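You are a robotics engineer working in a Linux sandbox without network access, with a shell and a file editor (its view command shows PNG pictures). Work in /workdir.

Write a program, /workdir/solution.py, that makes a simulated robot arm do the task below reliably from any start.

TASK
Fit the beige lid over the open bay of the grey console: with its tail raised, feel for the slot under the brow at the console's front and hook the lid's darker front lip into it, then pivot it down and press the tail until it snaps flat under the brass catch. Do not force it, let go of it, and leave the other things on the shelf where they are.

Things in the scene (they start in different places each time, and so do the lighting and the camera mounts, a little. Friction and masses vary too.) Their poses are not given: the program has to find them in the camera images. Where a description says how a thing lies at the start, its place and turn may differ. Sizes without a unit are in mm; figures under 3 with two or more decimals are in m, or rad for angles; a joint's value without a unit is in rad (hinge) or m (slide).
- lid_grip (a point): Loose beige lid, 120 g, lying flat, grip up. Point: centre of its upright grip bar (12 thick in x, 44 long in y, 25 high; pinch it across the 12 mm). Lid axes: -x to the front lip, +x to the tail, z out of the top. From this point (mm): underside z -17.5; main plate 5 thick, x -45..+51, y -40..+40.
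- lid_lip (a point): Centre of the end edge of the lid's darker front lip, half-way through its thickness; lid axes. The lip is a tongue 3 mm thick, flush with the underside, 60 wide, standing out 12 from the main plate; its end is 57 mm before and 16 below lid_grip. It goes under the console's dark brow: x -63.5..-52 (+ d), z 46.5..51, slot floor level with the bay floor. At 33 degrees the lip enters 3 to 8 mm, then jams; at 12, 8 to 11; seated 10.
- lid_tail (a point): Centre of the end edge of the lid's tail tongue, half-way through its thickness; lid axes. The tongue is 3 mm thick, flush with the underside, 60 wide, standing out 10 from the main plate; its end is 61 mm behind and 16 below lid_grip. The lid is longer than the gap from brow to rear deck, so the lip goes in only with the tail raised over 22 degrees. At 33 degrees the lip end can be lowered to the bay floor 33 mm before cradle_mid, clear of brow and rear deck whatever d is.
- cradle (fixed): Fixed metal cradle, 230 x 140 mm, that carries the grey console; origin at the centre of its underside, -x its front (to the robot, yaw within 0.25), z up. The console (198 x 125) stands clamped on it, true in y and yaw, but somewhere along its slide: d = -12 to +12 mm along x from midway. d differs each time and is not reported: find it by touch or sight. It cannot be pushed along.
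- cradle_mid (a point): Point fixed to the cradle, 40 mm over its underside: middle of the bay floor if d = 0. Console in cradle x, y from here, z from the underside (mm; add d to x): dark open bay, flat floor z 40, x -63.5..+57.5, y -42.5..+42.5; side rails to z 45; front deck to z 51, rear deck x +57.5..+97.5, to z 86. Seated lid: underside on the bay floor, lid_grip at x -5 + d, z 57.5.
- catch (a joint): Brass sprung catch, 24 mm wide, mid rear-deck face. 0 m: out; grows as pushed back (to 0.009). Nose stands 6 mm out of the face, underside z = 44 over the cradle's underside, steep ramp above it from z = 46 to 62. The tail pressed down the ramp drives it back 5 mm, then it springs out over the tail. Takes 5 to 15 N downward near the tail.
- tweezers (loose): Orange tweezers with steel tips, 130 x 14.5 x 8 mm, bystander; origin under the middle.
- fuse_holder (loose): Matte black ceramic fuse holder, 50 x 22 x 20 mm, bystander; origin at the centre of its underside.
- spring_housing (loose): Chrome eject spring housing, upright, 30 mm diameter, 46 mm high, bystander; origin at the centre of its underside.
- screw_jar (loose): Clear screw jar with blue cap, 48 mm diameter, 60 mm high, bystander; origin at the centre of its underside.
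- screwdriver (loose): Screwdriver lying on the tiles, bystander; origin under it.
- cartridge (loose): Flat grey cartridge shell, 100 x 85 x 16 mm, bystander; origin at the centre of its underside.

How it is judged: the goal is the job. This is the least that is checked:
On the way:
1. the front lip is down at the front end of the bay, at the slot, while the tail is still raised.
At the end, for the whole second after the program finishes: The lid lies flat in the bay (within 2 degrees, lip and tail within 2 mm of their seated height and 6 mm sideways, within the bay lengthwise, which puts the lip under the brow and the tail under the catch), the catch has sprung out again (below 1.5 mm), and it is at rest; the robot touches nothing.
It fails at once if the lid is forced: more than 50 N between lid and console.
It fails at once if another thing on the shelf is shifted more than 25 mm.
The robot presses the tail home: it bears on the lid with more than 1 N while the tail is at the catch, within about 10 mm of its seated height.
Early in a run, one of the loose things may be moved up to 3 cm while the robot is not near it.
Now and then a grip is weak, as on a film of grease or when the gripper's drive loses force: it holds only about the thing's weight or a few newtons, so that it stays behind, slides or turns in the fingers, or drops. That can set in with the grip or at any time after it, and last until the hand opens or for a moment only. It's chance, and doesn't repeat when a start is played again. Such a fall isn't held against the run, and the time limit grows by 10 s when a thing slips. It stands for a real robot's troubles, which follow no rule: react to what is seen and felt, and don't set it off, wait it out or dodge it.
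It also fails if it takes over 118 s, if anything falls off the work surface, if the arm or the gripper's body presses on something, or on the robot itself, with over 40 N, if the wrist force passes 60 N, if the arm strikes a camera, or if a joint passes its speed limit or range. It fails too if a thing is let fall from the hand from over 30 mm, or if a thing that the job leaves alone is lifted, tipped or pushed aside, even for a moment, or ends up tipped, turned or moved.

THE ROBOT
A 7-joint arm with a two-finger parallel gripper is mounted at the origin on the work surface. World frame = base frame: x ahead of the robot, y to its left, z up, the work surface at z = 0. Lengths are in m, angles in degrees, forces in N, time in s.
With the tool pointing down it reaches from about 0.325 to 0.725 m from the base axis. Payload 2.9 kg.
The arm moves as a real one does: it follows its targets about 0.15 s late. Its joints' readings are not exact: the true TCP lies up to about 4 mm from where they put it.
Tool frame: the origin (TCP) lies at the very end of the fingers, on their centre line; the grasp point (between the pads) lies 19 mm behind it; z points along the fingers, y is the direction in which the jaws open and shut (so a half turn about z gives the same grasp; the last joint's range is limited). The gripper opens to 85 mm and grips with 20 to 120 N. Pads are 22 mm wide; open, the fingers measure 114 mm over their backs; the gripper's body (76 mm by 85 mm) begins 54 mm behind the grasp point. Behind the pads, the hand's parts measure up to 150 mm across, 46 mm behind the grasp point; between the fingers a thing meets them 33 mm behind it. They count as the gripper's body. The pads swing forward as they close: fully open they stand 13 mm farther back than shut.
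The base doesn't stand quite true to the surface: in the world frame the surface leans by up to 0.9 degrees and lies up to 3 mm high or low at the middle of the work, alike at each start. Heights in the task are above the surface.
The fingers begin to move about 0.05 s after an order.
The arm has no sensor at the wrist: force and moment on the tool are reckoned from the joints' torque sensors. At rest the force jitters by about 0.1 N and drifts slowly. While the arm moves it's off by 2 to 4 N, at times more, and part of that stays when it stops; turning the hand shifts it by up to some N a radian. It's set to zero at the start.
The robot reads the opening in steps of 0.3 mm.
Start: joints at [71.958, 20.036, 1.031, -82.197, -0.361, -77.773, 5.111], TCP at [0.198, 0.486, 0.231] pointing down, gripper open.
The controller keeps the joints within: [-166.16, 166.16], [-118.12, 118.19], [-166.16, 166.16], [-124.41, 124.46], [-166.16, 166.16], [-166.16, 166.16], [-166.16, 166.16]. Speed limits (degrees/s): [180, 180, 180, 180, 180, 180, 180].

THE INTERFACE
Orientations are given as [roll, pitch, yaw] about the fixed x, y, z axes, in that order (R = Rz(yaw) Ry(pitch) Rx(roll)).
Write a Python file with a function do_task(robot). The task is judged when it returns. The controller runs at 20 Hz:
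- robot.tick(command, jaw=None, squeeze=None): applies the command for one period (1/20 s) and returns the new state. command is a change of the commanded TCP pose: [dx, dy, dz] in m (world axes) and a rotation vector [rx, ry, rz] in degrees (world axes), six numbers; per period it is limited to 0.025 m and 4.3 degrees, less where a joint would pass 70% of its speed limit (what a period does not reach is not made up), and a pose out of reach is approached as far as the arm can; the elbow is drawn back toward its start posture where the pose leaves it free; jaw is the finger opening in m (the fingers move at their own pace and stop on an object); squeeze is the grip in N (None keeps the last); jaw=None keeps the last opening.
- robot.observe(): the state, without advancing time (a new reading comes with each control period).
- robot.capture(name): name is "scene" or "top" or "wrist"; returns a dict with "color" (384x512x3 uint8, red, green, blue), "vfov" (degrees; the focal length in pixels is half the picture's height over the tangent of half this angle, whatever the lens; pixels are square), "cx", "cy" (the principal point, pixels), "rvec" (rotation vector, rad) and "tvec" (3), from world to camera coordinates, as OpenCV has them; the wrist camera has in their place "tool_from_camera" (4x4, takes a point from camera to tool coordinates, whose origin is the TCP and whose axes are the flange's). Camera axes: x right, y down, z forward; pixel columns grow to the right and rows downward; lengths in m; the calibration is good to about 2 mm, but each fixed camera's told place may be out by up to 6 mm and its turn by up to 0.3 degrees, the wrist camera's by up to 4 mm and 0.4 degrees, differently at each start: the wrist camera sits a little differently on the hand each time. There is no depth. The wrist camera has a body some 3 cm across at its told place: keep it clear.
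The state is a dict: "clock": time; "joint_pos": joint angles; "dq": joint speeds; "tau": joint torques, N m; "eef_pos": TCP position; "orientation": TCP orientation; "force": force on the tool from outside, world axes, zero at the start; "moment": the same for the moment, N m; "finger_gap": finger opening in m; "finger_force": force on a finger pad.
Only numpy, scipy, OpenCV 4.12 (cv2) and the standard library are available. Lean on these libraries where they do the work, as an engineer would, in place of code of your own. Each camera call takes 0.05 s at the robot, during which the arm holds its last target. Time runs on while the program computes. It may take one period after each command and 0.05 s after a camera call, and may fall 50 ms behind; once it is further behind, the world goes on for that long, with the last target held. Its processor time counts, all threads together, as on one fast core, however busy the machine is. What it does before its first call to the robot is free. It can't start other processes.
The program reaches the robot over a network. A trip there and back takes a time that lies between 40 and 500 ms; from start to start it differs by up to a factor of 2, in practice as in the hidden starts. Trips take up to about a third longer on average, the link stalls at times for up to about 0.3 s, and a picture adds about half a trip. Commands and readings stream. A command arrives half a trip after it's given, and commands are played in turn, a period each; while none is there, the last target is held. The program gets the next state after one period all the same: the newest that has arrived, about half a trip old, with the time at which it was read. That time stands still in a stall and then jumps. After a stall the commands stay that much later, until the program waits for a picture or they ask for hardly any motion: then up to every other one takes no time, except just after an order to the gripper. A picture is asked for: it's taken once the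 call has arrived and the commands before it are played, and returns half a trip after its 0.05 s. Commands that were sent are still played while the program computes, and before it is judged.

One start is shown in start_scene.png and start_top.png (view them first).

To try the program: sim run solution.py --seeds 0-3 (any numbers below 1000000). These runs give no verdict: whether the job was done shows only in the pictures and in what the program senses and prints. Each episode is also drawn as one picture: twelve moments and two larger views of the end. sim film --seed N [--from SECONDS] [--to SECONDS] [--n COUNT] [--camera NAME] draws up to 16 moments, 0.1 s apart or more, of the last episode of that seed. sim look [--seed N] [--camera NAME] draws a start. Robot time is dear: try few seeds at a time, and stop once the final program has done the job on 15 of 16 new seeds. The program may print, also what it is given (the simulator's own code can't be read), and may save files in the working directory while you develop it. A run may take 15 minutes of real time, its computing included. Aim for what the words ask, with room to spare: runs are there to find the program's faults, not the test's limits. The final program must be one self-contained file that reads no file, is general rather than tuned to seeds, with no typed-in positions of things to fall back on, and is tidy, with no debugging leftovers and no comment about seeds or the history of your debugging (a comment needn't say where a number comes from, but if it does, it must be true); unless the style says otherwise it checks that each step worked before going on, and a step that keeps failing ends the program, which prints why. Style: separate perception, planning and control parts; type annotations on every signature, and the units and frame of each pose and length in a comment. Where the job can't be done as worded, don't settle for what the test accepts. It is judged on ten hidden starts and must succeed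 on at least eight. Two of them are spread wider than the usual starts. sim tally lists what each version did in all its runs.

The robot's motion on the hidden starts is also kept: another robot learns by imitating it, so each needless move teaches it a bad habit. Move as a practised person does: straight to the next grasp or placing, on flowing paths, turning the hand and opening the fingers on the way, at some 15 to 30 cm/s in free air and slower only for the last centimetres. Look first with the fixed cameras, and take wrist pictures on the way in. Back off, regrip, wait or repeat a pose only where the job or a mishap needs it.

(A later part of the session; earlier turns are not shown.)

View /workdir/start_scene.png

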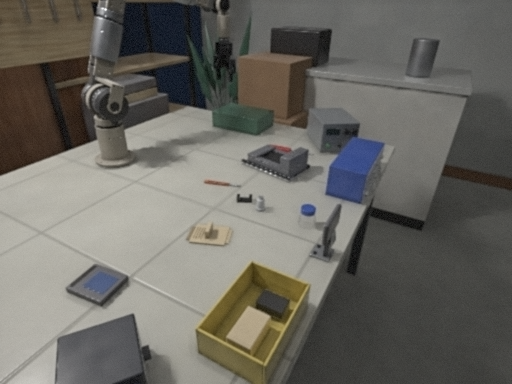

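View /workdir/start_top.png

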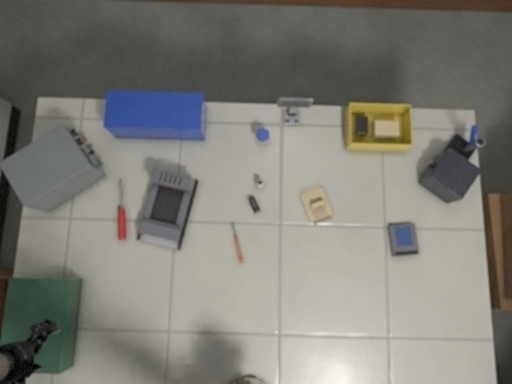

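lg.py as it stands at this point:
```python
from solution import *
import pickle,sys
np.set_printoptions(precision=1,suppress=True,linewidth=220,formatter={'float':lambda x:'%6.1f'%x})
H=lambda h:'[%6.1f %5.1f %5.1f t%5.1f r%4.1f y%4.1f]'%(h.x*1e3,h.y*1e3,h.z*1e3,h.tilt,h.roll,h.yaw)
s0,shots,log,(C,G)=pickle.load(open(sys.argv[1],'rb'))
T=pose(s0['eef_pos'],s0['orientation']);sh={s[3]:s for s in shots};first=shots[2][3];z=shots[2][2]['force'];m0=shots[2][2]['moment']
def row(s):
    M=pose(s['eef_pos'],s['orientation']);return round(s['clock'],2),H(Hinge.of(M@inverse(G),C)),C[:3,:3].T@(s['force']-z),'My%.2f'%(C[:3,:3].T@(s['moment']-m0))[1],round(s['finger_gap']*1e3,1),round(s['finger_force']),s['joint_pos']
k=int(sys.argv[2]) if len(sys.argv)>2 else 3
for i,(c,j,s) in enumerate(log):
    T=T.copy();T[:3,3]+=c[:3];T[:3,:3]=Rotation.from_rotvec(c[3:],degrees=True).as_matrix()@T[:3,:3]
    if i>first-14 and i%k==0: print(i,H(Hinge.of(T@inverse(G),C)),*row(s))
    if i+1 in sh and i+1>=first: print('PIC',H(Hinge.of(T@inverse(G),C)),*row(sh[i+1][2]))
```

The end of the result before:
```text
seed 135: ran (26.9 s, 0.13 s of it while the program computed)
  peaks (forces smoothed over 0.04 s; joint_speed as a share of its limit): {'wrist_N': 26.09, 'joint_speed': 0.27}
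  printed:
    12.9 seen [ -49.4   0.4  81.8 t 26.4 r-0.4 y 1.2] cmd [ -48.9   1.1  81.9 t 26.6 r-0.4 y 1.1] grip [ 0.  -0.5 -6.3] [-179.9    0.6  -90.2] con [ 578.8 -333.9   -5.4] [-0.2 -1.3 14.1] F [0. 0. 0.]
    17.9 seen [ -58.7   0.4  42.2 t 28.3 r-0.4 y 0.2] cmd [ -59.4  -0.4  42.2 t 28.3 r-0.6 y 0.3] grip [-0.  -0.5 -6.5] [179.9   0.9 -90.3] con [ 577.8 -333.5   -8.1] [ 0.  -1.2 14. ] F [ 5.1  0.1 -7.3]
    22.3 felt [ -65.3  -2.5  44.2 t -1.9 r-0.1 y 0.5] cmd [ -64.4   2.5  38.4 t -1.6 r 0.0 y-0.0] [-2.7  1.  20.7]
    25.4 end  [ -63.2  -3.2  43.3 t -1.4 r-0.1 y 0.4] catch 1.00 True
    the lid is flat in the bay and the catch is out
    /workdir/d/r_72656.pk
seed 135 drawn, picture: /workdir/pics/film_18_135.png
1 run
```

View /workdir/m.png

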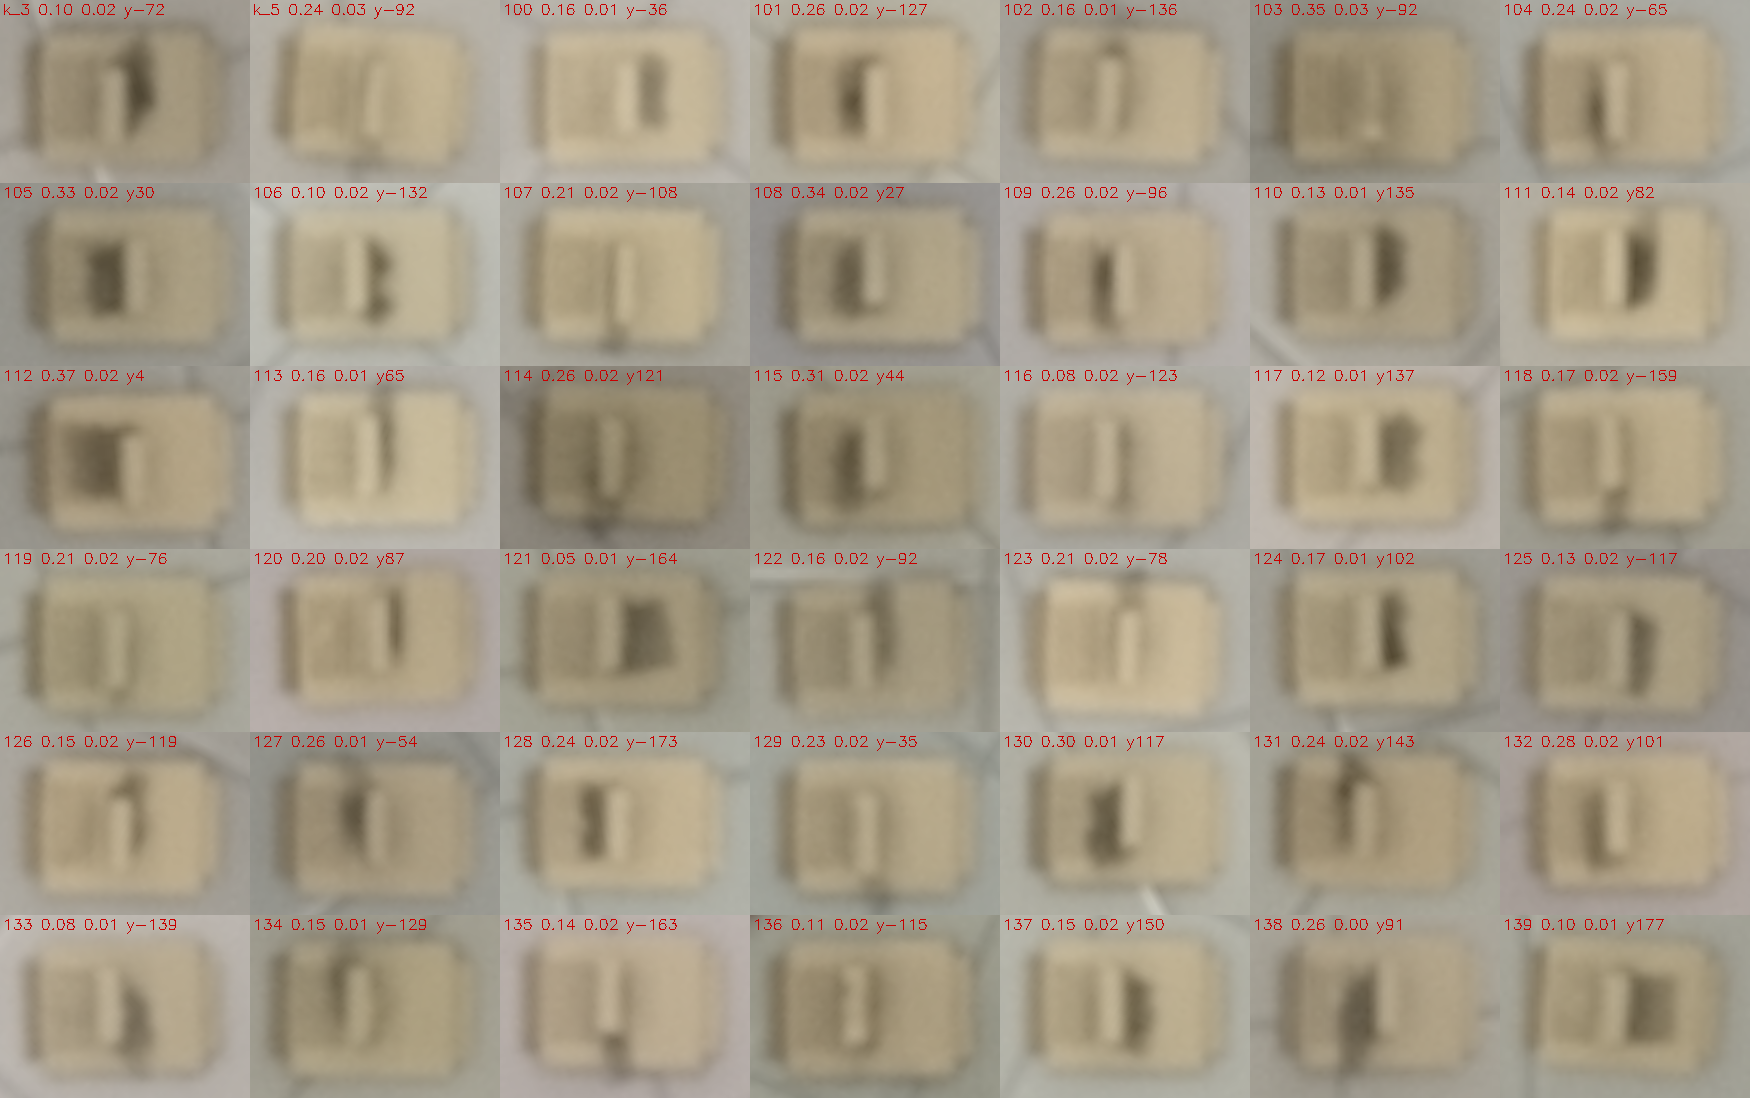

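```bash
cd /workdir; python3 lg.py d/r_72656.pk 5 | cut -c1-190 | tail -42; sed -n '/^def find_lid/,/^def lid_starts/p;/^# -* planning/,$p' solution.py
```

```text
245 [ -44.7  -0.7  44.7 t 28.3 r-0.6 y 0.3] 14.22 [ -44.9  -1.8  52.8 t 28.2 r-0.7 y 0.5] [  -0.2   -1.9    0.3] My0.04 10.5 68 [ -38.8   35.6    1.9  -84.5   31.1  -45.6   19.1]
250 [ -46.2  -0.7  43.8 t 28.3 r-0.6 y 0.3] 14.47 [ -43.6  -1.0  46.6 t 28.4 r-0.5 y 0.3] [  -0.0   -1.6    0.4] My0.02 10.5 68 [ -39.5   35.9    2.9  -84.9   31.0  -44.7   19.0]
255 [ -47.1  -0.6  42.9 t 28.3 r-0.6 y 0.3] 14.72 [ -44.4  -1.2  44.9 t 28.3 r-0.5 y 0.4] [   0.6   -1.1    0.6] My0.02 10.5 68 [ -39.9   35.9    3.6  -85.1   30.4  -44.4   19.2]
260 [ -47.1  -0.6  42.1 t 28.3 r-0.6 y 0.3] 14.97 [ -46.3  -0.9  42.6 t 28.1 r-0.4 y 0.3] [   1.0   -1.0    0.3] My0.03 10.5 68 [ -40.5   35.9    4.3  -85.5   29.9  -44.1   19.4]
265 [ -48.7  -0.5  42.3 t 28.3 r-0.6 y 0.3] 15.22 [ -47.5  -1.2  41.7 t 28.1 r-0.4 y 0.4] [   0.9   -0.2    2.9] My-0.08 10.5 69 [ -41.1   35.8    5.0  -85.8   29.5  -43.9   19.5]
270 [ -52.7  -0.5  42.3 t 28.3 r-0.6 y 0.3] 15.47 [ -47.7  -1.0  41.8 t 28.2 r-0.5 y 0.4] [   0.9   -0.1    1.3] My-0.00 10.5 69 [ -41.5   35.7    5.6  -86.1   29.1  -43.6   19.7]
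275 [ -56.7  -0.5  42.2 t 28.3 r-0.6 y 0.3] 15.72 [ -48.2  -1.0  42.0 t 28.2 r-0.6 y 0.5] [   0.8   -0.4    0.5] My0.03 10.5 68 [ -41.9   35.5    6.2  -86.3   28.7  -43.4   19.9]
280 [ -59.4  -0.4  42.2 t 28.3 r-0.6 y 0.3] 15.97 [ -51.8  -1.4  42.5 t 28.2 r-0.7 y 0.6] [   0.2   -0.6    0.2] My0.02 10.5 69 [ -42.5   35.2    6.7  -86.8   28.5  -43.3   19.6]
285 [ -60.1  -0.3  42.2 t 28.3 r-0.6 y 0.3] 16.22 [ -55.6  -1.3  42.6 t 28.2 r-0.6 y 0.5] [   0.0   -0.2    0.1] My0.02 10.5 69 [ -43.2   34.9    7.1  -87.3   28.3  -43.2   19.5]
290 [ -60.9  -0.3  42.2 t 28.3 r-0.6 y 0.3] 16.48 [ -58.2  -0.1  42.0 t 28.3 r-0.5 y 0.5] [   2.1    0.2   -3.7] My-0.19 10.5 68 [ -43.7   34.6    7.6  -87.8   28.4  -43.1   19.2]
295 [ -61.0  -0.4  42.2 t 28.3 r-0.6 y 0.3] 16.72 [ -58.4   0.4  42.2 t 28.4 r-0.4 y 0.4] [   4.5    0.1   -6.1] My-0.54 10.5 68 [ -44.0   34.5    7.9  -88.0   28.3  -43.0   19.3]
300 [ -59.4  -0.4  42.2 t 28.3 r-0.6 y 0.3] 16.97 [ -58.6   0.3  42.2 t 28.4 r-0.5 y 0.4] [   6.0   -0.0   -7.2] My-0.77 10.5 68 [ -44.3   34.4    8.3  -88.2   28.0  -42.8   19.4]
305 [ -59.4  -0.4  42.2 t 28.3 r-0.6 y 0.3] 17.23 [ -58.6   0.4  42.2 t 28.5 r-0.4 y 0.2] [   6.3   -0.1   -7.6] My-0.84 10.5 68 [ -44.5   34.4    8.6  -88.3   27.8  -42.6   19.7]
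PIC [ -59.4  -0.4  42.2 t 28.3 r-0.6 y 0.3] 17.93 [ -58.7   0.4  42.2 t 28.3 r-0.4 y 0.2] [   5.1    0.1   -7.3] My-0.59 10.5 68 [ -44.8   34.4    9.2  -88.3   27.2  -42.7   20.1]
310 [ -60.2  -0.1  42.2 t 26.1 r-0.1 y 0.1] 18.18 [ -58.7   0.4  42.2 t 28.3 r-0.4 y 0.3] [   4.8   -0.1   -7.3] My-0.59 10.5 68 [ -44.8   34.4    9.2  -88.3   27.2  -42.7   20.1]
315 [ -62.2  -0.1  42.2 t 21.6 r-0.0 y 0.0] 18.43 [ -58.7   0.4  42.2 t 28.3 r-0.4 y 0.3] [   5.5   -0.2   -7.3] My-0.72 10.5 68 [ -44.8   34.4    9.2  -88.3   27.2  -42.7   20.1]
320 [ -64.4  -0.2  42.2 t 17.1 r-0.0 y-0.0] 18.68 [ -59.6   0.7  42.9 t 26.8 r-0.4 y 0.3] [   7.5   -3.0  -18.9] My-0.86 10.5 68 [ -43.7   34.6    8.7  -87.6   25.2  -43.4   22.3]
325 [ -64.4  -0.3  42.2 t 12.6 r-0.0 y-0.0] 18.93 [ -60.1   0.8  43.3 t 23.1 r-0.2 y 0.3] [   7.7   -3.4  -17.0] My-1.16 10.5 68 [ -40.7   35.7    6.8  -85.2   20.9  -45.8   27.4]
330 [ -64.4  -0.4  42.2 t  9.0 r-0.0 y 0.0] 19.18 [ -60.7   1.0  43.7 t 18.9 r-0.1 y 0.2] [   7.8   -2.3  -15.5] My-1.57 10.5 69 [ -37.5   37.2    5.0  -82.3   16.4  -48.8   32.6]
335 [ -64.4  -0.6  42.2 t  6.4 r-0.0 y 0.0] 19.43 [ -61.8   1.5  43.7 t 14.4 r 0.1 y-0.1] [   4.8    0.0  -12.6] My-1.22 10.5 69 [ -34.7   39.0    3.6  -79.2   12.0  -52.3   37.6]
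340 [ -64.4  -0.8  42.2 t  4.4 r-0.0 y 0.0] 19.68 [ -64.0   0.3  43.7 t 10.2 r 0.1 y-0.2] [   2.6    0.6   -7.9] My-0.94 10.5 70 [ -32.6   41.0    2.5  -76.1    8.4  -55.9   41.5]
345 [ -64.4  -0.7  42.2 t  2.4 r-0.0 y 0.0] 19.93 [ -64.5  -2.6  44.0 t  7.1 r-0.1 y 0.0] [   2.6   -0.7   -2.6] My-0.86 10.5 70 [ -31.2   42.6    2.1  -73.5    5.6  -58.7   43.8]
350 [ -64.4  -0.3  42.2 t  0.4 r-0.0 y 0.0] 20.18 [ -64.6  -2.6  43.5 t  4.9 r-0.1 y 0.1] [   2.6   -0.5   -0.5] My-0.82 10.5 71 [ -30.3   43.7    2.0  -71.8    3.8  -60.7   45.5]
355 [ -64.4   0.1  42.2 t -1.6 r-0.0 y 0.0] 20.43 [ -64.8  -2.4  43.2 t  2.8 r-0.0 y 0.1] [   2.8   -0.3    1.2] My-0.96 10.5 71 [ -29.6   44.9    2.0  -70.2    2.1  -62.7   47.1]
360 [ -64.4   0.5  41.7 t -1.6 r-0.0 y 0.0] 20.68 [ -65.1  -2.1  42.9 t  0.8 r-0.0 y 0.1] [   4.7   -0.5    1.3] My-1.20 10.5 71 [ -28.9   46.0    2.0  -68.6    0.5  -64.6   48.5]
365 [ -64.4   0.7  41.2 t -1.6 r-0.0 y 0.0] 20.92 [ -65.3  -1.7  43.5 t -1.1 r 0.0 y 0.2] [   1.7    0.5    7.9] My-1.11 10.5 72 [ -28.3   47.0    2.1  -67.1   -1.0  -66.5   49.7]
370 [ -64.4   1.1  40.7 t -1.6 r-0.0 y 0.0] 21.18 [ -65.3  -2.4  44.5 t -1.7 r-0.1 y 0.4] [   0.5    0.3   10.0] My-0.97 10.5 72 [ -28.2   47.2    2.4  -66.7   -1.7  -67.1   50.0]
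375 [ -64.4   1.4  40.2 t -1.6 r-0.0 y 0.0] 21.43 [ -65.1  -2.6  44.7 t -1.8 r-0.2 y 0.5] [  -1.3    0.1   11.9] My-0.68 10.5 72 [ -28.3   47.2    2.7  -66.7   -2.1  -67.2   50.2]
380 [ -64.4   1.8  39.7 t -1.6 r-0.0 y 0.0] 21.68 [ -65.1  -2.6  44.7 t -1.9 r-0.2 y 0.5] [  -2.0    0.3   13.0] My-0.73 10.5 73 [ -28.4   47.2    2.9  -66.7   -2.3  -67.2   50.3]
385 [ -64.4   2.2  39.2 t -1.6 r-0.0 y 0.0] 21.93 [ -65.2  -2.6  44.7 t -1.9 r-0.1 y 0.5] [  -1.9    0.2   13.9] My-0.76 10.5 73 [ -28.6   47.2    3.2  -66.7   -2.5  -67.3   50.4]
390 [ -64.4   2.5  38.7 t -1.6 r-0.0 y 0.0] 22.18 [ -65.3  -2.5  44.4 t -1.9 r-0.1 y 0.5] [  -2.2    0.7   18.4] My-0.93 10.5 74 [ -28.7   47.1    3.4  -66.8   -2.7  -67.3   50.6]
395 [ -64.5   1.9  39.0 t -1.4 r-0.0 y 0.1] 22.42 [ -65.4  -2.6  44.1 t -1.9 r-0.1 y 0.5] [  -3.0    1.2   22.3] My-1.02 10.5 74 [ -28.8   47.1    3.6  -66.8   -2.8  -67.2   50.6]
400 [ -65.0  -2.5  43.7 t -0.0 r-0.1 y 0.5] 22.68 [ -65.5  -2.6  43.8 t -2.0 r-0.1 y 0.5] [  -4.0    1.9   27.0] My-1.03 10.5 76 [ -28.9   47.1    3.7  -66.9   -3.0  -67.2   50.7]
405 [ -65.0  -2.5  43.8 t  0.0 r-0.1 y 0.5] 22.93 [ -65.5  -2.6  43.6 t -1.9 r-0.1 y 0.5] [  -3.3    2.0   25.0] My-1.02 10.5 75 [ -29.0   47.0    4.0  -67.0   -3.1  -67.1   50.8]
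410 [ -65.0  -2.5  44.1 t  0.0 r-0.1 y 0.5] 23.18 [ -65.1  -2.6  43.0 t -1.0 r-0.0 y 0.5] [   0.9    2.6    9.9] My-1.10 10.5 72 [ -29.7   46.5    4.5  -67.8   -2.8  -66.2   50.4]
415 [ -64.9  -2.5  52.1 t -0.0 r-0.1 y 0.5] 23.42 [ -67.1  -3.7  41.3 t -0.8 r 0.0 y 0.6] [   0.2   -1.1    1.6] My-0.38 26.3 0 [ -30.0   46.5    4.7  -68.2   -2.8  -65.8   50.1]
420 [ -64.5   0.2  80.8 t -0.3 r-0.3 y 0.6] 23.68 [ -66.1  -3.5  43.3 t -0.3 r-0.0 y 0.6] [   0.2   -1.0    1.0] My-0.40 42.1 0 [ -30.2   46.1    4.9  -68.4   -2.6  -65.6   50.0]
425 [ -63.8   5.3 112.8 t -0.9 r-0.7 y 0.8] 23.93 [ -66.1  -2.9  48.6 t -0.2 r-0.0 y 0.6] [   0.2   -0.6    0.2] My-0.42 42.1 0 [ -30.3   45.6    5.0  -68.4   -2.6  -66.0   50.0]
430 [ -63.6   7.4 123.1 t -1.1 r-0.9 y 0.8] 24.18 [ -66.8  -0.8  72.9 t -0.4 r 0.0 y 0.5] [  -1.0   -1.2   -0.3] My-0.43 42.1 0 [ -30.3   44.0    5.2  -67.5   -2.6  -68.7   50.2]
435 [ -63.6   7.5 123.3 t -1.1 r-0.9 y 0.8] 24.42 [ -64.5   3.1 104.8 t -0.7 r-0.5 y 0.8] [  -0.3   -1.7    0.1] My-0.42 42.1 0 [ -29.6   42.1    5.2  -66.0   -3.1  -72.0   50.8]
440 [ -63.6   7.5 123.3 t -1.1 r-0.9 y 0.8] 24.68 [ -63.8   6.4 121.6 t -1.1 r-0.7 y 0.9] [   0.3   -1.4    1.0] My-0.43 42.1 0 [ -29.2   41.1    5.3  -65.2   -3.5  -73.9   51.2]
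PIC [ -63.6   7.5 123.3 t -1.1 r-0.9 y 0.8] 25.35 [ -63.5   7.0 123.7 t -1.2 r-0.8 y 1.0] [   0.1   -1.0    0.8] My-0.43 42.1 0 [ -29.1   41.0    5.5  -65.1   -3.7  -74.2   51.3]
def find_lid(view: View) -> Pose:
    """The lid in world, roughly and up to a half turn: the beige patch within the arm's reach
    that is most nearly its size."""
    candidates = []
    for outline in beige_outlines(view):
        lid, scale = lid_from_outline(view, outline, pose((0, 0, 5 * MM)))
        if 0.25 < np.linalg.norm(lid[:2, 3]) < 0.8:
            candidates.append((np.abs(np.log(scale + 1e-6)).sum(), lid))
    mismatch, lid = min(candidates, key=lambda c: c[0], default=(np.inf, None))
    if mismatch > 0.8:
        raise StepFailed("the top camera shows no lid")
    return lid


def lid_starts(view: View, outline: Array) -> Iterator[Pose]:
# ---------------------------------------------------------------------------- planning

PERIOD = 0.05            # s
FREE_SPEED = 0.25        # m/s
TURN_SPEED = 60.0        # degrees/s
HOOK_TILT = 28.0         # degrees
OPEN_GAP = 0.042         # m
SQUEEZE = 70.0           # N
CARRY_Z = 0.125          # m, world: TCP height at which the lid clears the rear deck and loose things
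LOOK_Z = 0.1             # m, world: TCP height for looking at the lid on the surface
CHECK_Z = 0.125          # m, world: the same for the lid in the bay
SEARCH_Z = 0.16          # m, world: the same for a fallen lid, which may lie on something
GRASP = pose((0, 0, -6 * MM), (180, 0, 90))  # tool in lid: fingertips 6.5 mm above the plate
VIEWING = Hinge(BROW_X + 7 * MM, 0.0, 0.075, HOOK_TILT)  # over the bay, on the way in

Leg = tuple[Pose, float]  # tool in world at the leg's end, speed (m/s)


def flowing_path(start: Pose, legs: Sequence[Leg], blend: float) -> list[Pose]:
    """Tool poses (in world), one per period, along straight legs whose start, corners and end
    are rounded over blend (s). The hand never turns through yaw 180, behind the robot."""
    knots = np.array([[*p[:3, 3], *angles(p)] for p in [start] + [leg[0] for leg in legs]])
    knots[:, 3] %= 360
    steps = np.diff(knots, axis=0)
    durations = np.maximum(np.linalg.norm(steps[:, :3], axis=1) / [leg[1] for leg in legs],
                           np.linalg.norm(steps[:, 3:], axis=1) / TURN_SPEED)
    times = np.concatenate([[0], np.cumsum(durations + 1e-6)])
    half = round(blend / 2 / PERIOD)
    clock = np.arange(1 - half, np.ceil(times[-1] / PERIOD) + half + 1) * PERIOD
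    straight = np.column_stack([np.interp(clock, times, column) for column in knots.T])
    window = np.hanning(2 * half + 3)[1:-1]
    return [pose(row[:3], row[3:])
            for row in convolve1d(straight, window / window.sum(), axis=0, mode="nearest")]


def raised(frame: Pose, height: float) -> Pose:
    """A pose (in world) moved straight up by height (m)."""
    return pose((0, 0, height)) @ frame


def grasp_on(lid: Pose, yaw_now: float) -> Pose:
    """Tool in world on the bar of a lid (in world): of the two ways round, the one that is less
    of a turn from the hand's yaw (degrees) and keeps the last joint in its range."""
    bearing = np.degrees(np.arctan2(lid[1, 3], lid[0, 3]))

    def effort(tool: Pose) -> float:
        yaw = angles(tool)[2]
        return abs(yaw - yaw_now) + (360 if abs(yaw - bearing) > 145 or abs(yaw) > 135 else 0)

    return min(lid @ GRASP, lid @ HALF_TURN @ GRASP, key=effort)


def lid_viewpoint(lid: Pose, yaw_now: float, z: float) -> Pose:
    """Tool in world, upright at height z (m, world) over a lid (in world) that it leaves in clear
    view of the wrist camera. yaw_now is the hand's yaw (degrees)."""
    yaw = angles(grasp_on(lid, yaw_now))[2]
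    return pose((*lid[:2, 3], z), (180, 0, yaw)) @ pose((-0.01, 0, 0))


def carry_legs(tool: Pose, goal: Pose) -> list[Leg]:
    """Straight up past the loose things, across, and gently down to the goal, so that the arm is
    steady when it arrives (tools in world)."""
    clear = raised(tool, max(0.09 - tool[2, 3], 0.05))
    over = raised(goal, max(CARRY_Z - goal[2, 3], 0.035))
    crest = clear.copy()
    crest[:2, 3] += 0.2 * (goal[:2, 3] - tool[:2, 3])
    crest[2, 3] = max(CARRY_Z, clear[2, 3])
    return [(clear, 0.16), (crest, FREE_SPEED), (over, FREE_SPEED),
            (raised(goal, 0.01), 0.1), (goal, 0.04)]


def slot_depth(tilt: float) -> float:
    """How far (m) the lip can reach under the brow at a tilt (degrees)."""
    angle = np.radians(max(tilt, 1.0))
    return min((SLOT_HEIGHT - LIP_THICKNESS / np.cos(angle)) / np.tan(angle), SEATED_DEPTH + 0.5 * MM)


def pivot_path(start: Hinge, floor: float, jam: float) -> Iterator[Hinge]:
    """Lid poses, one per period, that lower the tail from start to a little past flat while the
    lip follows the slot in. floor (z) and jam (x, at start's tilt) are as felt (m, console frame)."""
    brow = jam + slot_depth(start.tilt)
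    at, tick = start, 0
    while at.tilt > -1.5:
        tick += 1
        ease = min(1.0, tick / 6)
        rate = np.interp(at.tilt, (6, 14), (8.0, 18.0)) * ease  # degrees/s, slower on the catch
        tilt = at.tilt - rate * PERIOD
        at = Hinge(start.x + ease * (brow - slot_depth(tilt) - 1 * MM - start.x),
                   start.y * (1 - ease), start.z + ease * (floor - start.z),
                   tilt, start.roll * (1 - ease), start.yaw * (1 - ease))
        yield at


def unhook_path(start: Hinge) -> list[Hinge]:
    """Waypoints that raise the tail while the lip backs out of the slot."""
    tilts = [tilt for tilt in (12.0, 18.0, 24.0) if tilt > start.tilt]
    backing = [replace(start, x=max(start.x, BROW_X - slot_depth(tilt) + 1.5 * MM), tilt=tilt)
               for tilt in tilts]
    return backing + [replace(start, x=max(start.x, BROW_X + 5 * MM), z=start.z + 1.5 * MM, tilt=HOOK_TILT)]


# ----------------------------------------------------------------------------- control

FORCE_LIMIT = 35.0  # N on the tool: more than any step needs
PRESS_FORCE = 20.0  # N: the catch takes up to 15
ATTEMPTS = 5
LAST_START = 95.0   # s: no attempt is begun after this


class Arm:
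    """The robot, driven by absolute tool poses. Its readings follow the commands by up to 1 s."""

    def __init__(self, robot: Any) -> None:
        self.robot = robot
        self.state: dict[str, Any] = robot.observe()
        self.target: Pose = self.tool   # commanded tool in world
        self.zero: Array = np.zeros(3)  # N, world axes: the reading with nothing touched

    @property
    def tool(self) -> Pose:
        """Measured tool in world."""
        return pose(self.state["eef_pos"], self.state["orientation"])

    @property
    def force(self) -> Array:
        """Contact force on the tool (N, world axes)."""
        return np.asarray(self.state["force"]) - self.zero

    @property
    def gap(self) -> float:
        """Finger opening (m)."""
        return self.state["finger_gap"]

    def loaded(self, limit: float) -> bool:
        """Is the contact force over limit (N)?"""
        return bool(np.linalg.norm(self.force) > limit)

    def tick(self, target: Pose, jaw: float | None = None) -> None:
        """Command a tool pose (in world), and a finger opening (m), for one period."""
        turn = Rotation.from_matrix(target[:3, :3] @ self.target[:3, :3].T).as_rotvec(degrees=True)
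        change = np.concatenate([target[:3, 3] - self.target[:3, 3], turn])
        self.state = self.robot.tick(change, jaw=jaw, squeeze=None if jaw is None else SQUEEZE)
        self.target = target

    def move(self, legs: Sequence[Leg], jaw: float | None = None,
             abort: Callable[[], bool] | None = None, blend: float = 0.8) -> bool:
        """Follow the legs, rounded over blend (s), setting the jaws (m) on the way.
        False if abort cut the move short."""
        for i, target in enumerate(flowing_path(self.target, legs, blend)):
            self.tick(target, jaw if i == 0 else None)
            if abort and abort():
                return False
        return True

    def wait(self, seconds: float, jaw: float | None = None,
             until: Callable[[], bool] | None = None) -> bool:
        """Hold still, setting the jaws (m). True as soon as the condition holds."""
        for i in range(round(seconds / PERIOD)):
            self.tick(self.target, jaw if i == 0 else None)
            if until and until():
                return True
        return False

    def picture(self) -> dict[str, Any]:
        """A wrist picture once the arm has stopped swinging, and the reading that goes with it."""
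        self.wait(0.4)
        shot = self.robot.capture("wrist")
        self.state = self.robot.observe()
        return shot

    def look(self, touching: bool = False) -> View:
        """A wrist view from the commanded pose. In free air this also zeroes the force, and first
        makes up any motion that the controller left out."""
        shot = self.picture()
        if not touching:
            goal, short = self.target, inverse(self.target) @ self.tool
            if np.linalg.norm(short[:3, 3]) > 10 * MM or np.linalg.norm(angles(short)) > 3:
                self.target = self.tool
                self.move([(goal, 0.1)])
                shot = self.picture()
            self.zero = np.asarray(self.state["force"])
        return View(shot, self.tool, self.gap)


class LidFitter:
    """The steps of the job. Each raises StepFailed if it did not work."""

    def __init__(self, robot: Any) -> None:
        self.arm = Arm(robot)
        self.start: Pose = self.arm.tool        # tool in world, out of the top camera's way
        top = View(robot.capture("top"))
        self.console: Pose = find_console(top)  # in world
        self.console_rough = True               # until a wrist picture has shown it
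        self.lid: Pose = find_lid(top)          # in world, where it lies or last lay
        self.free_spot: Pose | None = None      # lid in world where it was first picked up
        self.grip: Pose = GRASP                 # tool in lid
        self.gripping = False
        self.trim = 0.0                         # m, console y: added to the commanded lid

    def tool_for(self, hinge: Hinge) -> Pose:
        """Tool in world that holds the lid so."""
        return hinge.lid(self.console) @ self.grip

    def hinge(self, tool: Pose) -> Hinge:
        """How the held lid stands with the tool there (in world)."""
        return Hinge.of(tool @ inverse(self.grip), self.console)

    def reaction(self) -> Array:
        """Force of the console on the lid (N, console axes)."""
        return self.console[:3, :3].T @ self.arm.force

    def dropped(self) -> bool:
        return self.arm.gap < 7 * MM

    def in_trouble(self) -> bool:
        return self.dropped() or self.arm.loaded(FORCE_LIMIT)

    def check_hold(self) -> None:
        if self.dropped():
            raise StepFailed("the lid slipped out of the fingers")
        if self.arm.loaded(FORCE_LIMIT):
            raise StepFailed("the lid is blocked")

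    def look_at_lid(self, z: float, left_at: Pose | None = None) -> View:
        """Find the loose lid exactly, from height z (m, world) over where it should be.
        left_at is where the hand left it (in world), if it did."""
        arm = self.arm
        legs = [(lid_viewpoint(self.lid, angles(arm.target)[2], z), FREE_SPEED)]
        if arm.target[2, 3] < z - 0.04:
            legs.insert(0, (arm.target @ pose((0, 0, -0.03)), 0.12))
        arm.move(legs, jaw=OPEN_GAP)
        view = arm.look()
        self.lid = locate_loose_lid(view, self.console, left_at)
        return view

    def search_for_lid(self, z: float, left_at: Pose | None = None) -> View:
        """As look_at_lid; if the lid is not there, ask the top camera where it went."""
        try:
            return self.look_at_lid(z, left_at)
        except StepFailed as failure:
            print(f"{failure}: searching with the top camera")
        self.arm.move([(self.start, FREE_SPEED)])
        self.lid = find_lid(View(self.arm.robot.capture("top")))
        return self.look_at_lid(SEARCH_Z)

    def pick(self) -> None:
        """Pinch the lid's bar."""
        arm = self.arm
        if self.lid[2, 2] < np.cos(np.radians(42)):
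            raise StepFailed("the lid leans too steeply to be grasped")
        grasp = grasp_on(self.lid, angles(arm.target)[2])
        self.grip = inverse(self.lid) @ grasp
        legs = [(grasp @ pose((0, 0, -0.04)), 0.18), (grasp @ pose((0, 0, -0.012)), 0.12), (grasp, 0.04)]
        if not arm.move(legs, jaw=OPEN_GAP, abort=lambda: arm.loaded(15), blend=0.5):
            raise StepFailed("the hand met something on the way to the grip")
        pinched = arm.wait(2.0, jaw=0.0, until=lambda: arm.gap < 15 * MM and arm.state["finger_force"] > 20)
        if not pinched or self.dropped():
            raise StepFailed("the fingers have no hold on the bar")
        self.gripping = True
        if self.free_spot is None:
            self.free_spot = self.lid

    def carry(self) -> None:
        """Bring the lid over the bay, tail raised."""
        self.arm.move(carry_legs(self.arm.target, self.tool_for(VIEWING)), abort=self.in_trouble)
        self.check_hold()

    def sight(self, touching: bool) -> Hinge:
        """Measure the held lid and the console in one picture, so that the errors of the camera's
        mount and of the joints are the same for both."""
        view = self.arm.look(touching)
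        self.check_hold()
        tool = self.arm.tool
        lid = locate_held_lid(view, tool @ inverse(self.grip), self.console)
        console = locate_console(view, self.console, lid, self.console_rough)
        # The bar is midway between the pads; any offset seen there is the camera's.
        centring = pose(-(inverse(tool) @ lid)[1, 3] * tool[:3, 1])
        self.console, self.console_rough = centring @ console, False
        self.grip = inverse(centring @ lid) @ tool
        slide, height = self.grip[1:3, 3]  # m, lid frame
        if abs(slide) > 18 * MM or height > 3 * MM or self.grip[2, 2] > -np.cos(np.radians(15)):
            raise StepFailed("the lid has slid too far in the fingers")
        return self.hinge(tool)

    def hold_at(self, hinge: Hinge) -> None:
        """Command the held lid to stand so for one period. Friction drags the arm sideways, so
        the command is trimmed until the measured lid is in the middle of the bay."""
        drift = self.hinge(self.arm.tool).y
        self.trim = float(np.clip(self.trim - 0.6 * drift * PERIOD, -2.5 * MM, 2.5 * MM))
        self.arm.tick(self.tool_for(replace(hinge, y=hinge.y + self.trim)))
        self.check_hold()

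    def feel_for_floor(self) -> Hinge:
        """Lower the lip behind the brow until the bay floor is felt. Returns where that is."""
        at = replace(VIEWING, z=FLOOR_Z + 2.5 * MM)
        self.arm.move([(self.tool_for(replace(at, z=FLOOR_Z + 12 * MM)), 0.08), (self.tool_for(at), 0.03)],
                      blend=0.5)
        self.trim = 0.0
        while at.z > FLOOR_Z - 12 * MM:
            felt = self.hinge(self.arm.tool)
            if self.reaction()[2] > 2.5 and felt.z < FLOOR_Z + 15 * MM:
                return replace(at, z=felt.z + 0.6 * MM)
            at = replace(at, x=max(at.x - 0.006 * PERIOD, BROW_X + 4 * MM), z=at.z - 0.0035 * PERIOD)
            if felt.z > FLOOR_Z + 8 * MM:
                self.trim = 0.0  # the reading is still from the way down
            self.hold_at(at)
        raise StepFailed("the bay floor was not felt")

    def feel_for_slot(self, at: Hinge) -> None:
        """Slide the lip along the floor from at, under the brow, until the slot stops it."""
        jam = BROW_X - slot_depth(HOOK_TILT)
        drag = 0.0  # N: floor friction and the reading's drift
        while at.x > jam - 12 * MM:
            felt, back = self.hinge(self.arm.tool), self.reaction()[0]
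            if felt.x > BROW_X + 2 * MM:
                drag = back
            elif back > drag + (3.0 if felt.x < BROW_X - 2 * MM else 6.0):
                eased = replace(at, x=max(at.x, felt.x - 1 * MM), y=self.trim)
                self.arm.move([(self.tool_for(eased), 0.05)], blend=0.1)
                return
            at = replace(at, x=at.x - (0.016 if at.x > jam - 1.5 * MM else 0.003) * PERIOD)
            self.hold_at(at)
        raise StepFailed("the slot was not felt")

    def hook(self) -> Hinge:
        """From over the bay, hook the lip under the brow. Returns how the lid then stands."""
        self.sight(touching=False)
        self.feel_for_slot(self.feel_for_floor())
        return self.sight(touching=True)

    def unhook(self) -> None:
        """Take the lip out of the slot, and the lid back over the bay."""
        start = self.hinge(self.arm.tool)
        backing = unhook_path(start) if start.hooked else [replace(start, z=start.z + 15 * MM)]
        legs = [(self.tool_for(hinge), 0.025) for hinge in backing] + [(self.tool_for(VIEWING), 0.06)]
        self.arm.move(legs, abort=self.in_trouble, blend=0.3)
        self.check_hold()

    def pivot_and_press(self, seen: Hinge) -> None:
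        """Lower the tail about the lip, and press it down the catch until it bears firmly."""
        arm = self.arm
        at = self.hinge(arm.target)
        self.trim = 0.0
        jam = min(seen.x, BROW_X - slot_depth(seen.tilt) + 1 * MM)
        for at in pivot_path(at, seen.z, jam):
            self.hold_at(at)
        for _ in range(round(4.0 / PERIOD)):
            if self.reaction()[2] < PRESS_FORCE:
                at = replace(at, z=at.z - 0.002 * PERIOD)
            elif self.hinge(arm.tool).tilt < 0.7:
                return
            self.hold_at(at)
        raise StepFailed("the tail did not come to bear")

    def fit(self) -> None:
        """From the lid seen lying to its tail pressed home."""
        lies_hooked = Hinge.of(self.lid, self.console).hooked
        self.pick()
        if lies_hooked:
            seen = self.sight(touching=True)
        else:
            self.carry()
            seen = self.hook()
        if not seen.ready:
            print("the lip is not squarely in the slot: hooking again")
            self.unhook()
            seen = self.hook()
        if not seen.ready:
            raise StepFailed("the lip does not go squarely into the slot")
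        self.pivot_and_press(seen)

    def set_down(self) -> None:
        """Carry the lid back to where it first lay, and lower it until it bears on the surface."""
        arm = self.arm
        if self.hinge(arm.tool).hooked:
            self.unhook()
        resting = grasp_on(self.free_spot, angles(arm.target)[2])
        if (resting[:3, :3] @ inverse(self.grip)[:3, 0]) @ self.free_spot[:3, 0] > 0:
            resting = self.free_spot @ self.grip
        else:
            resting = self.free_spot @ HALF_TURN @ self.grip
        arm.move(carry_legs(arm.target, raised(resting, 0.01)), abort=self.dropped)
        self.check_hold()
        arm.zero = np.asarray(arm.state["force"])
        arm.move([(raised(resting, -0.01), 0.008)], abort=lambda: self.dropped() or arm.force[2] > 4)

    def let_go(self) -> View:
        """Leave the lid where it is supported, open the fingers, draw back and look at it."""
        arm = self.arm
        held = self.hinge(arm.tool)
        in_bay = held.hooked and held.tilt < 14
        if self.gripping and not in_bay and not self.dropped():
            try:
                self.set_down()
            except StepFailed as failure:
                print(failure)
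        if self.gripping:
            self.lid = arm.tool @ inverse(self.grip)
        if in_bay or not (self.gripping and self.dropped()):
            eased = self.tool_for(replace(held, tilt=0.0)) if in_bay and held.tilt < 0 else arm.tool
            eased[:3, 3] = raised(arm.tool, 1.5 * MM)[:3, 3]
            arm.move([(eased, 0.05)], blend=0.2)
            arm.wait(0.1)
        arm.wait(0.2, jaw=OPEN_GAP)
        self.gripping = False
        return self.search_for_lid(CHECK_Z, self.lid) if in_bay else self.search_for_lid(SEARCH_Z)

    def is_home(self, view: View) -> bool:
        """Does the picture show the lid flat in the bay with the catch out over its tail?"""
        if np.linalg.norm(self.lid[:2, 3] - self.console[:2, 3]) > 0.04:
            return False
        try:
            self.console = locate_console(view, self.console, self.lid, self.console_rough)
            self.console_rough = False
        except StepFailed as failure:
            print(f"{failure}: keeping its last pose")
        seen = Hinge.of(self.lid, self.console)
        return seen.hooked and abs(seen.tilt) < 2.5 and catch_showing(view, self.console) > 0.7

    def run(self) -> None:
        """Look, fit and let go, until the lid is seen to be home."""
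        self.search_for_lid(LOOK_Z)
        for _ in range(ATTEMPTS):
            try:
                self.fit()
            except StepFailed as failure:
                print(failure)
            if self.is_home(self.let_go()):
                return
            if self.arm.state["clock"] > LAST_START:
                raise StepFailed("no time is left for another attempt")
        raise StepFailed(f"the lid is not home after {ATTEMPTS} attempts")


def do_task(robot: Any) -> None:
    try:
        LidFitter(robot).run()
        print("the lid is flat in the bay and the catch is out")
    except StepFailed as failure:
        print(f"giving up: {failure}")
```

```bash
cd /workdir; python3 - <<'E'
s=open('solution.py').read()
def R(a,b):
    global s
    assert a in s,a
    s=s.replace(a,b)
def between(a,b,new):
    global s
    i=s.index(a);j=s.index(b,i) if b else len(s);s=s[:i]+new+s[j:]
R('''The lid in world, roughly and up to a half turn: the beige patch within the arm's reach
    that is most nearly its size.''','''The lid in world, roughly, from the top camera: the beige patch within the arm's reach that
    is most nearly its size. Its darker end is the lip.''')
R('''        raise StepFailed("the top camera shows no lid")
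    return lid
''','''        raise StepFailed("the top camera shows no lid")
    blue = view.plan(lid @ pose((-0.054, -0.024, -0.013)), (55, 25), 2 * MM)[..., 2]
    return lid if blue[:, :4].mean() < blue[:, -4:].mean() else lid @ HALF_TURN
''')
between("def grasp_on","def carry_legs",'''def bearing(frame: Pose) -> float:
    """Direction (degrees) from the robot's base to a pose in world."""
    return float(np.degrees(np.arctan2(frame[1, 3], frame[0, 3])))


def grasp_on(lid: Pose, console: Pose, yaw_now: float) -> Pose:
    """Tool in world on the lid's bar (lid and console in world). Of the two ways round, the one
    that turns the hand less from yaw_now (degrees) to the end of the job, and keeps the last joint
    off its limit both at the lid and at the console."""
    console_yaw = angles(console)[2]

    def effort(tool: Pose) -> float:
        yaw, final = angles(tool)[2], angles(console @ inverse(lid) @ tool)[2]
        joint_at_lid = bearing(lid) - yaw
        # Tilting the hand about doubles the joint's share in reaching a console set askew.
        joint_at_console = 2.2 * (bearing(console) - console_yaw) - (final - console_yaw)
        return (abs(yaw - yaw_now) + abs(final - yaw) + 10 * max(0, abs(joint_at_console) - 145)
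                + 50 * max(0, abs(joint_at_lid) - 148, abs(yaw) - 160))

    return min(lid @ GRASP, lid @ HALF_TURN @ GRASP, key=effort)


def lid_viewpoint(lid: Pose, yaw: float, z: float) -> Pose:
    """Tool in world, upright at yaw (degrees) and height z (m, world), over a lid (in world) that
    it leaves in clear view of the wrist camera."""
    return pose((*lid[:2, 3], z), (180, 0, yaw)) @ pose((-0.01, 0, 0))


''')
between("def pivot_path","def unhook_path",'''def pivot_path(start: Hinge, seen: Hinge, end_tilt: float) -> Iterator[Hinge]:
    """Lid poses, one per period, that lower the tail to end_tilt (degrees) while the lip follows
    the slot in. start is the commanded stand and seen the true one, which gives floor and brow."""
    brow = min(seen.x + slot_depth(seen.tilt), BROW_X + 1 * MM)  # m, console x
    at, ease = start, 0.0
    while at.tilt > end_tilt:
        ease = min(1.0, ease + PERIOD / 0.4)
        rate = np.interp(at.tilt, (4, 20), (8.0, 15.0)) * ease  # degrees/s, slower on the catch
        tilt = at.tilt - rate * PERIOD
        x = brow - slot_depth(tilt) + 0.3 * MM
        z = seen.z - np.interp(tilt, (-1.5, 6), (2.5, 0.7)) * MM  # bears down more on the catch
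        at = Hinge(start.x + ease * (x - start.x), start.y * (1 - ease), start.z + ease * (z - start.z),
                   tilt, start.roll * (1 - ease), start.yaw * (1 - ease))
        yield at


''')
R("LAST_START = 95.0 ","LAST_START = 88.0 ")
between("    def look_at_lid","    def pick",'''    def grasp(self) -> Pose:
        """Tool in world on the loose lid's bar."""
        return grasp_on(self.lid, self.console, angles(self.arm.target)[2])

    def look_at_lid(self, yaw: float, z: float, left_at: Pose | None = None) -> View:
        """Find the loose lid exactly, with the hand at yaw (degrees) and height z (m, world) over
        where it should be. left_at is where the hand left it (in world), if it did."""
        arm = self.arm
        legs = [(lid_viewpoint(self.lid, yaw, z), FREE_SPEED)]
        if arm.target[2, 3] < z - 0.04:
            legs.insert(0, (arm.target @ pose((0, 0, -0.03)), 0.12))
        arm.move(legs, jaw=OPEN_GAP)
        view = arm.look()
        self.lid = locate_loose_lid(view, self.console, left_at)
        return view

    def search_for_lid(self, yaw: float, z: float, left_at: Pose | None = None) -> View:
        """As look_at_lid; if the lid is not there, ask the top camera where it went."""
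        try:
            return self.look_at_lid(yaw, z, left_at)
        except StepFailed as failure:
            print(f"{failure}: searching with the top camera")
        self.arm.move([(self.start, FREE_SPEED)])
        self.lid = find_lid(View(self.arm.robot.capture("top")))
        return self.look_at_lid(angles(self.grasp())[2], SEARCH_Z)

''')
R("        grasp = grasp_on(self.lid, angles(arm.target)[2])\n","        grasp = self.grasp()\n")
between("    def pivot_and_press","    def fit(",'''    def pivot(self, seen: Hinge, end_tilt: float) -> Hinge:
        """Lower the tail about the lip, from how it is seen to stand to end_tilt (degrees).
        Returns the last commanded stand."""
        at = self.hinge(self.arm.target)
        self.trim = 0.0
        for at in pivot_path(at, seen, end_tilt):
            self.hold_at(at)
        return at

    def press(self, at: Hinge) -> None:
        """With the lid commanded a little past flat, which puts the load on its tail, bear down
        until the lid is flat under more force than the catch takes."""
        for _ in range(round(4.0 / PERIOD)):
            if self.reaction()[2] < PRESS_FORCE:
                at = replace(at, z=at.z - 0.002 * PERIOD)
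            elif self.hinge(self.arm.tool).tilt < 0.7:
                return
            self.hold_at(at)
        raise StepFailed("the tail did not come to bear")

''')
R("        self.pivot_and_press(seen)\n","        self.press(self.pivot(seen, -1.5))\n")
between("    def set_down","    def is_home",'''    def ease_off(self) -> None:
        """Take the load off: command the hand to just above where it is, and no more past flat."""
        arm = self.arm
        held = self.hinge(arm.tool)
        eased = self.tool_for(replace(held, tilt=0.0)) if held.hooked and held.tilt < 0 else arm.tool
        eased[:3, 3] = raised(arm.tool, 1.5 * MM)[:3, 3]
        arm.move([(eased, 0.05)], blend=0.2)
        arm.wait(1.5 if arm.loaded(FORCE_LIMIT) else 0.1, until=lambda: not arm.loaded(10))

    def set_down(self) -> None:
        """Bring the held lid to rest: if it is hooked, with its tail just over the catch, or else
        on the surface where it first lay."""
        arm = self.arm
        self.ease_off()
        held = self.hinge(arm.tool)
        if held.hooked:
            self.pivot(held, 10.0)
            arm.wait(0.8)
            return
        resting = min(self.free_spot @ self.grip, self.free_spot @ HALF_TURN @ self.grip,
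                      key=lambda tool: abs(angles(tool)[2] - bearing(tool)))
        arm.move(carry_legs(arm.target, raised(resting, 0.012)), abort=self.in_trouble)
        self.check_hold()
        arm.zero = np.asarray(arm.state["force"])
        arm.move([(raised(resting, -0.008), 0.006)], abort=lambda: self.dropped() or arm.force[2] > 4)

    def let_go(self) -> View:
        """Leave the lid where it is supported, open the fingers, draw back and look at it."""
        arm = self.arm
        held = self.hinge(arm.tool)
        if self.gripping and not self.dropped() and not (held.hooked and held.tilt < 14):
            try:
                self.set_down()
            except StepFailed as failure:
                if not (self.dropped() or self.hinge(arm.tool).hooked):
                    raise
                print(failure)
        in_bay = self.hinge(arm.tool).hooked
        if self.gripping:
            self.lid = arm.tool @ inverse(self.grip)
        if in_bay or not (self.gripping and self.dropped()):
            self.ease_off()
        arm.wait(0.2, jaw=OPEN_GAP)
        self.gripping = False
        yaw = angles(arm.tool)[2]
        return self.search_for_lid(yaw, CHECK_Z, self.lid) if in_bay else self.search_for_lid(yaw, SEARCH_Z)

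''')
R("        self.search_for_lid(LOOK_Z)\n","        self.search_for_lid(angles(self.grasp())[2], LOOK_Z)\n")
R('''        arm.wait(1.5 if arm.loaded(FORCE_LIMIT) else 0.1, until=lambda: not arm.loaded(10))''','''        arm.wait(1.2 if arm.loaded(FORCE_LIMIT) else 0.1)''')
open('solution.py','w').write(s)
E
cat > f_side.txt <<'E'
_g=grasp_on
def grasp_on(lid,console,yaw_now): return lid@GRASP
E
cat solution.py rec.txt > dev.py; sim run dev.py --seeds 108,110,117; cat solution.py rec.txt f_side.txt > dev2.py; sim run dev2.py --seeds 135
```

```text
seed 108: ran (27.41 s, 0.32 s of it while the program computed)
  peaks (forces smoothed over 0.04 s; joint_speed as a share of its limit): {'wrist_N': 40.87, 'joint_speed': 0.63}
  printed:
    13.2 seen [ -50.1  -3.2  75.8 t 27.8 r-1.1 y 1.9] cmd [ -48.9  -1.2  76.6 t 27.8 r-0.9 y 1.7] grip [ 0.  -2.4 -4.8] [179.9  -0.3  90.2] con [453.1 200.5  -2.4] [ 0.6 -0.2 -4.5] F [0. 0. 0.]
    18.2 seen [ -58.9  -1.3  40.5 t 28.5 r 0.3 y 0.3] cmd [ -58.4   0.5  40.6 t 28.4 r 0.7 y-0.4] grip [-0.  -2.7 -5.8] [-179.7    0.4   90.2] con [454.3 202.1  -1.1] [ 0.6 -0.2 -4.2] F [ 0.2 -0.2 -0.5]
    21.6 felt [ -63.2   0.9  40.8 t -0.5 r-0.0 y 0.3] cmd [ -63.4  -0.1  36.9 t -1.6 r-0.0 y-0.0] [-8.7 -3.8 23.8]
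    25.9 end  [ -61.1   2.8  42.0 t -0.2 r-0.7 y 0.1] catch 1.00 True
    the lid is flat in the bay and the catch is out
    /workdir/d/r_21293.pk
seed 110: ran (27.31 s, 0.22 s of it while the program computed)
  peaks (forces smoothed over 0.04 s; joint_speed as a share of its limit): {'wrist_N': 22.83, 'joint_speed': 0.54}
  printed:
    12.9 seen [ -57.4  -6.3  68.2 t 26.2 r-2.0 y 0.7] cmd [ -57.1  -5.3  68.2 t 26.3 r-1.9 y 0.6] grip [-0.   3.7 -7.6] [179.8   1.3 -90.1] con [623.5 269.7  10.1] [ 0.5 -1.8 -0.2] F [0. 0. 0.]
    18.6 seen [ -58.6   0.3  41.5 t 29.0 r-0.1 y 0.0] cmd [ -59.3   1.2  41.3 t 28.9 r-0.2 y-0.0] grip [-0.   3.8 -7.5] [179.6   1.5 -90.1] con [622.5 269.4   5.4] [ 0.5 -1.1 -0.2] F [ 6.4  0.7 -7.1]
    22.8 felt [ -63.1   2.5  42.5 t -1.6 r-0.1 y-0.2] cmd [ -63.3   0.1  36.3 t -1.7 r 0.0 y 0.0] [-4.5 -1.8 20.3]
    25.8 end  [ -62.3   2.3  42.8 t -1.1 r-0.6 y-0.5] catch 1.00 True
    the lid is flat in the bay and the catch is out
    /workdir/d/r_60550.pk
seed 117: ran (34.43 s, 0.27 s of it while the program computed)
  peaks (forces smoothed over 0.04 s; joint_speed as a share of its limit): {'wrist_N': 32.24, 'joint_speed': 0.32}
  printed:
    the lid slipped out of the fingers
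    8.6 felt [ 135.3 192.3  28.5 t  0.0 r 0.2 y145.7] cmd [ 112.1 138.0 109.3 t  1.5 r 0.0 y137.9] [ 0.1  0.5 -0.8]
    11.0 end  [ 136.3 195.1  -3.5 t -0.0 r 0.0 y146.1] catch 0.00 False
    19.3 seen [ -48.7  13.3  83.5 t 26.3 r-0.9 y-1.8] cmd [ -48.2  14.1  84.0 t 26.5 r-0.9 y-2.0] grip [ 0.   0.4 -7. ] [-180.     0.9  -89.9] con [ 527.3 -151.5   -6.8] [-0.  -1.5 -4.1] F [0. 0. 0.]
    24.5 seen [ -59.1  -0.5  43.5 t 28.4 r-0.4 y 0.3] cmd [ -59.5   1.6  41.8 t 28.2 r-0.2 y 0.3] grip [-0.  -1.  -5.4] [179.9   0.9 -89.9] con [ 527.1 -151.1   -7.9] [ 0.2 -1.3 -4.3] F [ 6.2 -0.9  4.5]
    28.7 felt [ -63.2  -1.7  41.2 t -1.9 r 0.0 y 0.4] cmd [ -63.6   1.0  38.3 t -1.7 r-0.0 y 0.0] [-10.8   0.6  20.3]
    32.9 end  [ -63.1  -0.6  42.7 t -0.4 r-0.4 y-0.6] catch 1.00 True
    the lid is flat in the bay and the catch is out
    /workdir/d/r_58786.pk
seed 108 drawn, picture: /workdir/pics/film_21_108.png
seed 110 drawn, picture: /workdir/pics/film_21_110.png
seed 117 drawn, picture: /workdir/pics/film_21_117.png
3 run
seed 135: ran (34.73 s, 0.23 s of it while the program computed)
  peaks (forces smoothed over 0.04 s; joint_speed as a share of its limit): {'wrist_N': 32.54, 'joint_speed': 0.63}
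  printed:
    13.3 seen [ -48.5  -3.8  85.0 t 27.1 r-0.2 y 1.3] cmd [ -48.4  -2.8  84.8 t 27.0 r 0.0 y 1.1] grip [ 0.1  0.9 -6.7] [179.6  -0.2  89.9] con [ 576.5 -332.1   -8.4] [-0.2 -0.6 13.9] F [0. 0. 0.]
    the slot was not felt
    19.7 felt [ -58.1   0.7  40.9 t 28.7 r-0.1 y 0.4] cmd [ -69.9  -1.6  41.9 t 28.0 r-0.0 y-0.0] [ 3.4 -0.9  9.8]
    25.5 end  [ -63.2   3.3  41.0 t  5.5 r 0.3 y-0.1] catch 0.50 False
    28.6 seen [ -63.3   1.6  40.4 t  5.7 r 0.4 y-0.0] cmd [ -65.3   2.9  39.8 t  5.2 r 0.6 y-0.2] grip [ 0.   0.5 -5.2] [179.7   0.3  90.2] con [ 575.8 -332.    -8.1] [ 0.1 -0.7 14. ] F [2.1 0.1 5.2]
    30.2 felt [ -63.7  -1.3  40.5 t  0.4 r 0.0 y-0.1] cmd [ -63.0  -0.9  36.9 t -1.8 r-0.0 y 0.0] [-2.1  3.5 21.4]
    33.2 end  [ -63.0  -2.7  42.1 t -0.9 r-0.1 y 0.1] catch 1.00 True
    the lid is flat in the bay and the catch is out
    /workdir/d/r_72656.pk
seed 135 drawn, picture: /workdir/pics/film_22_135.png
1 run
```

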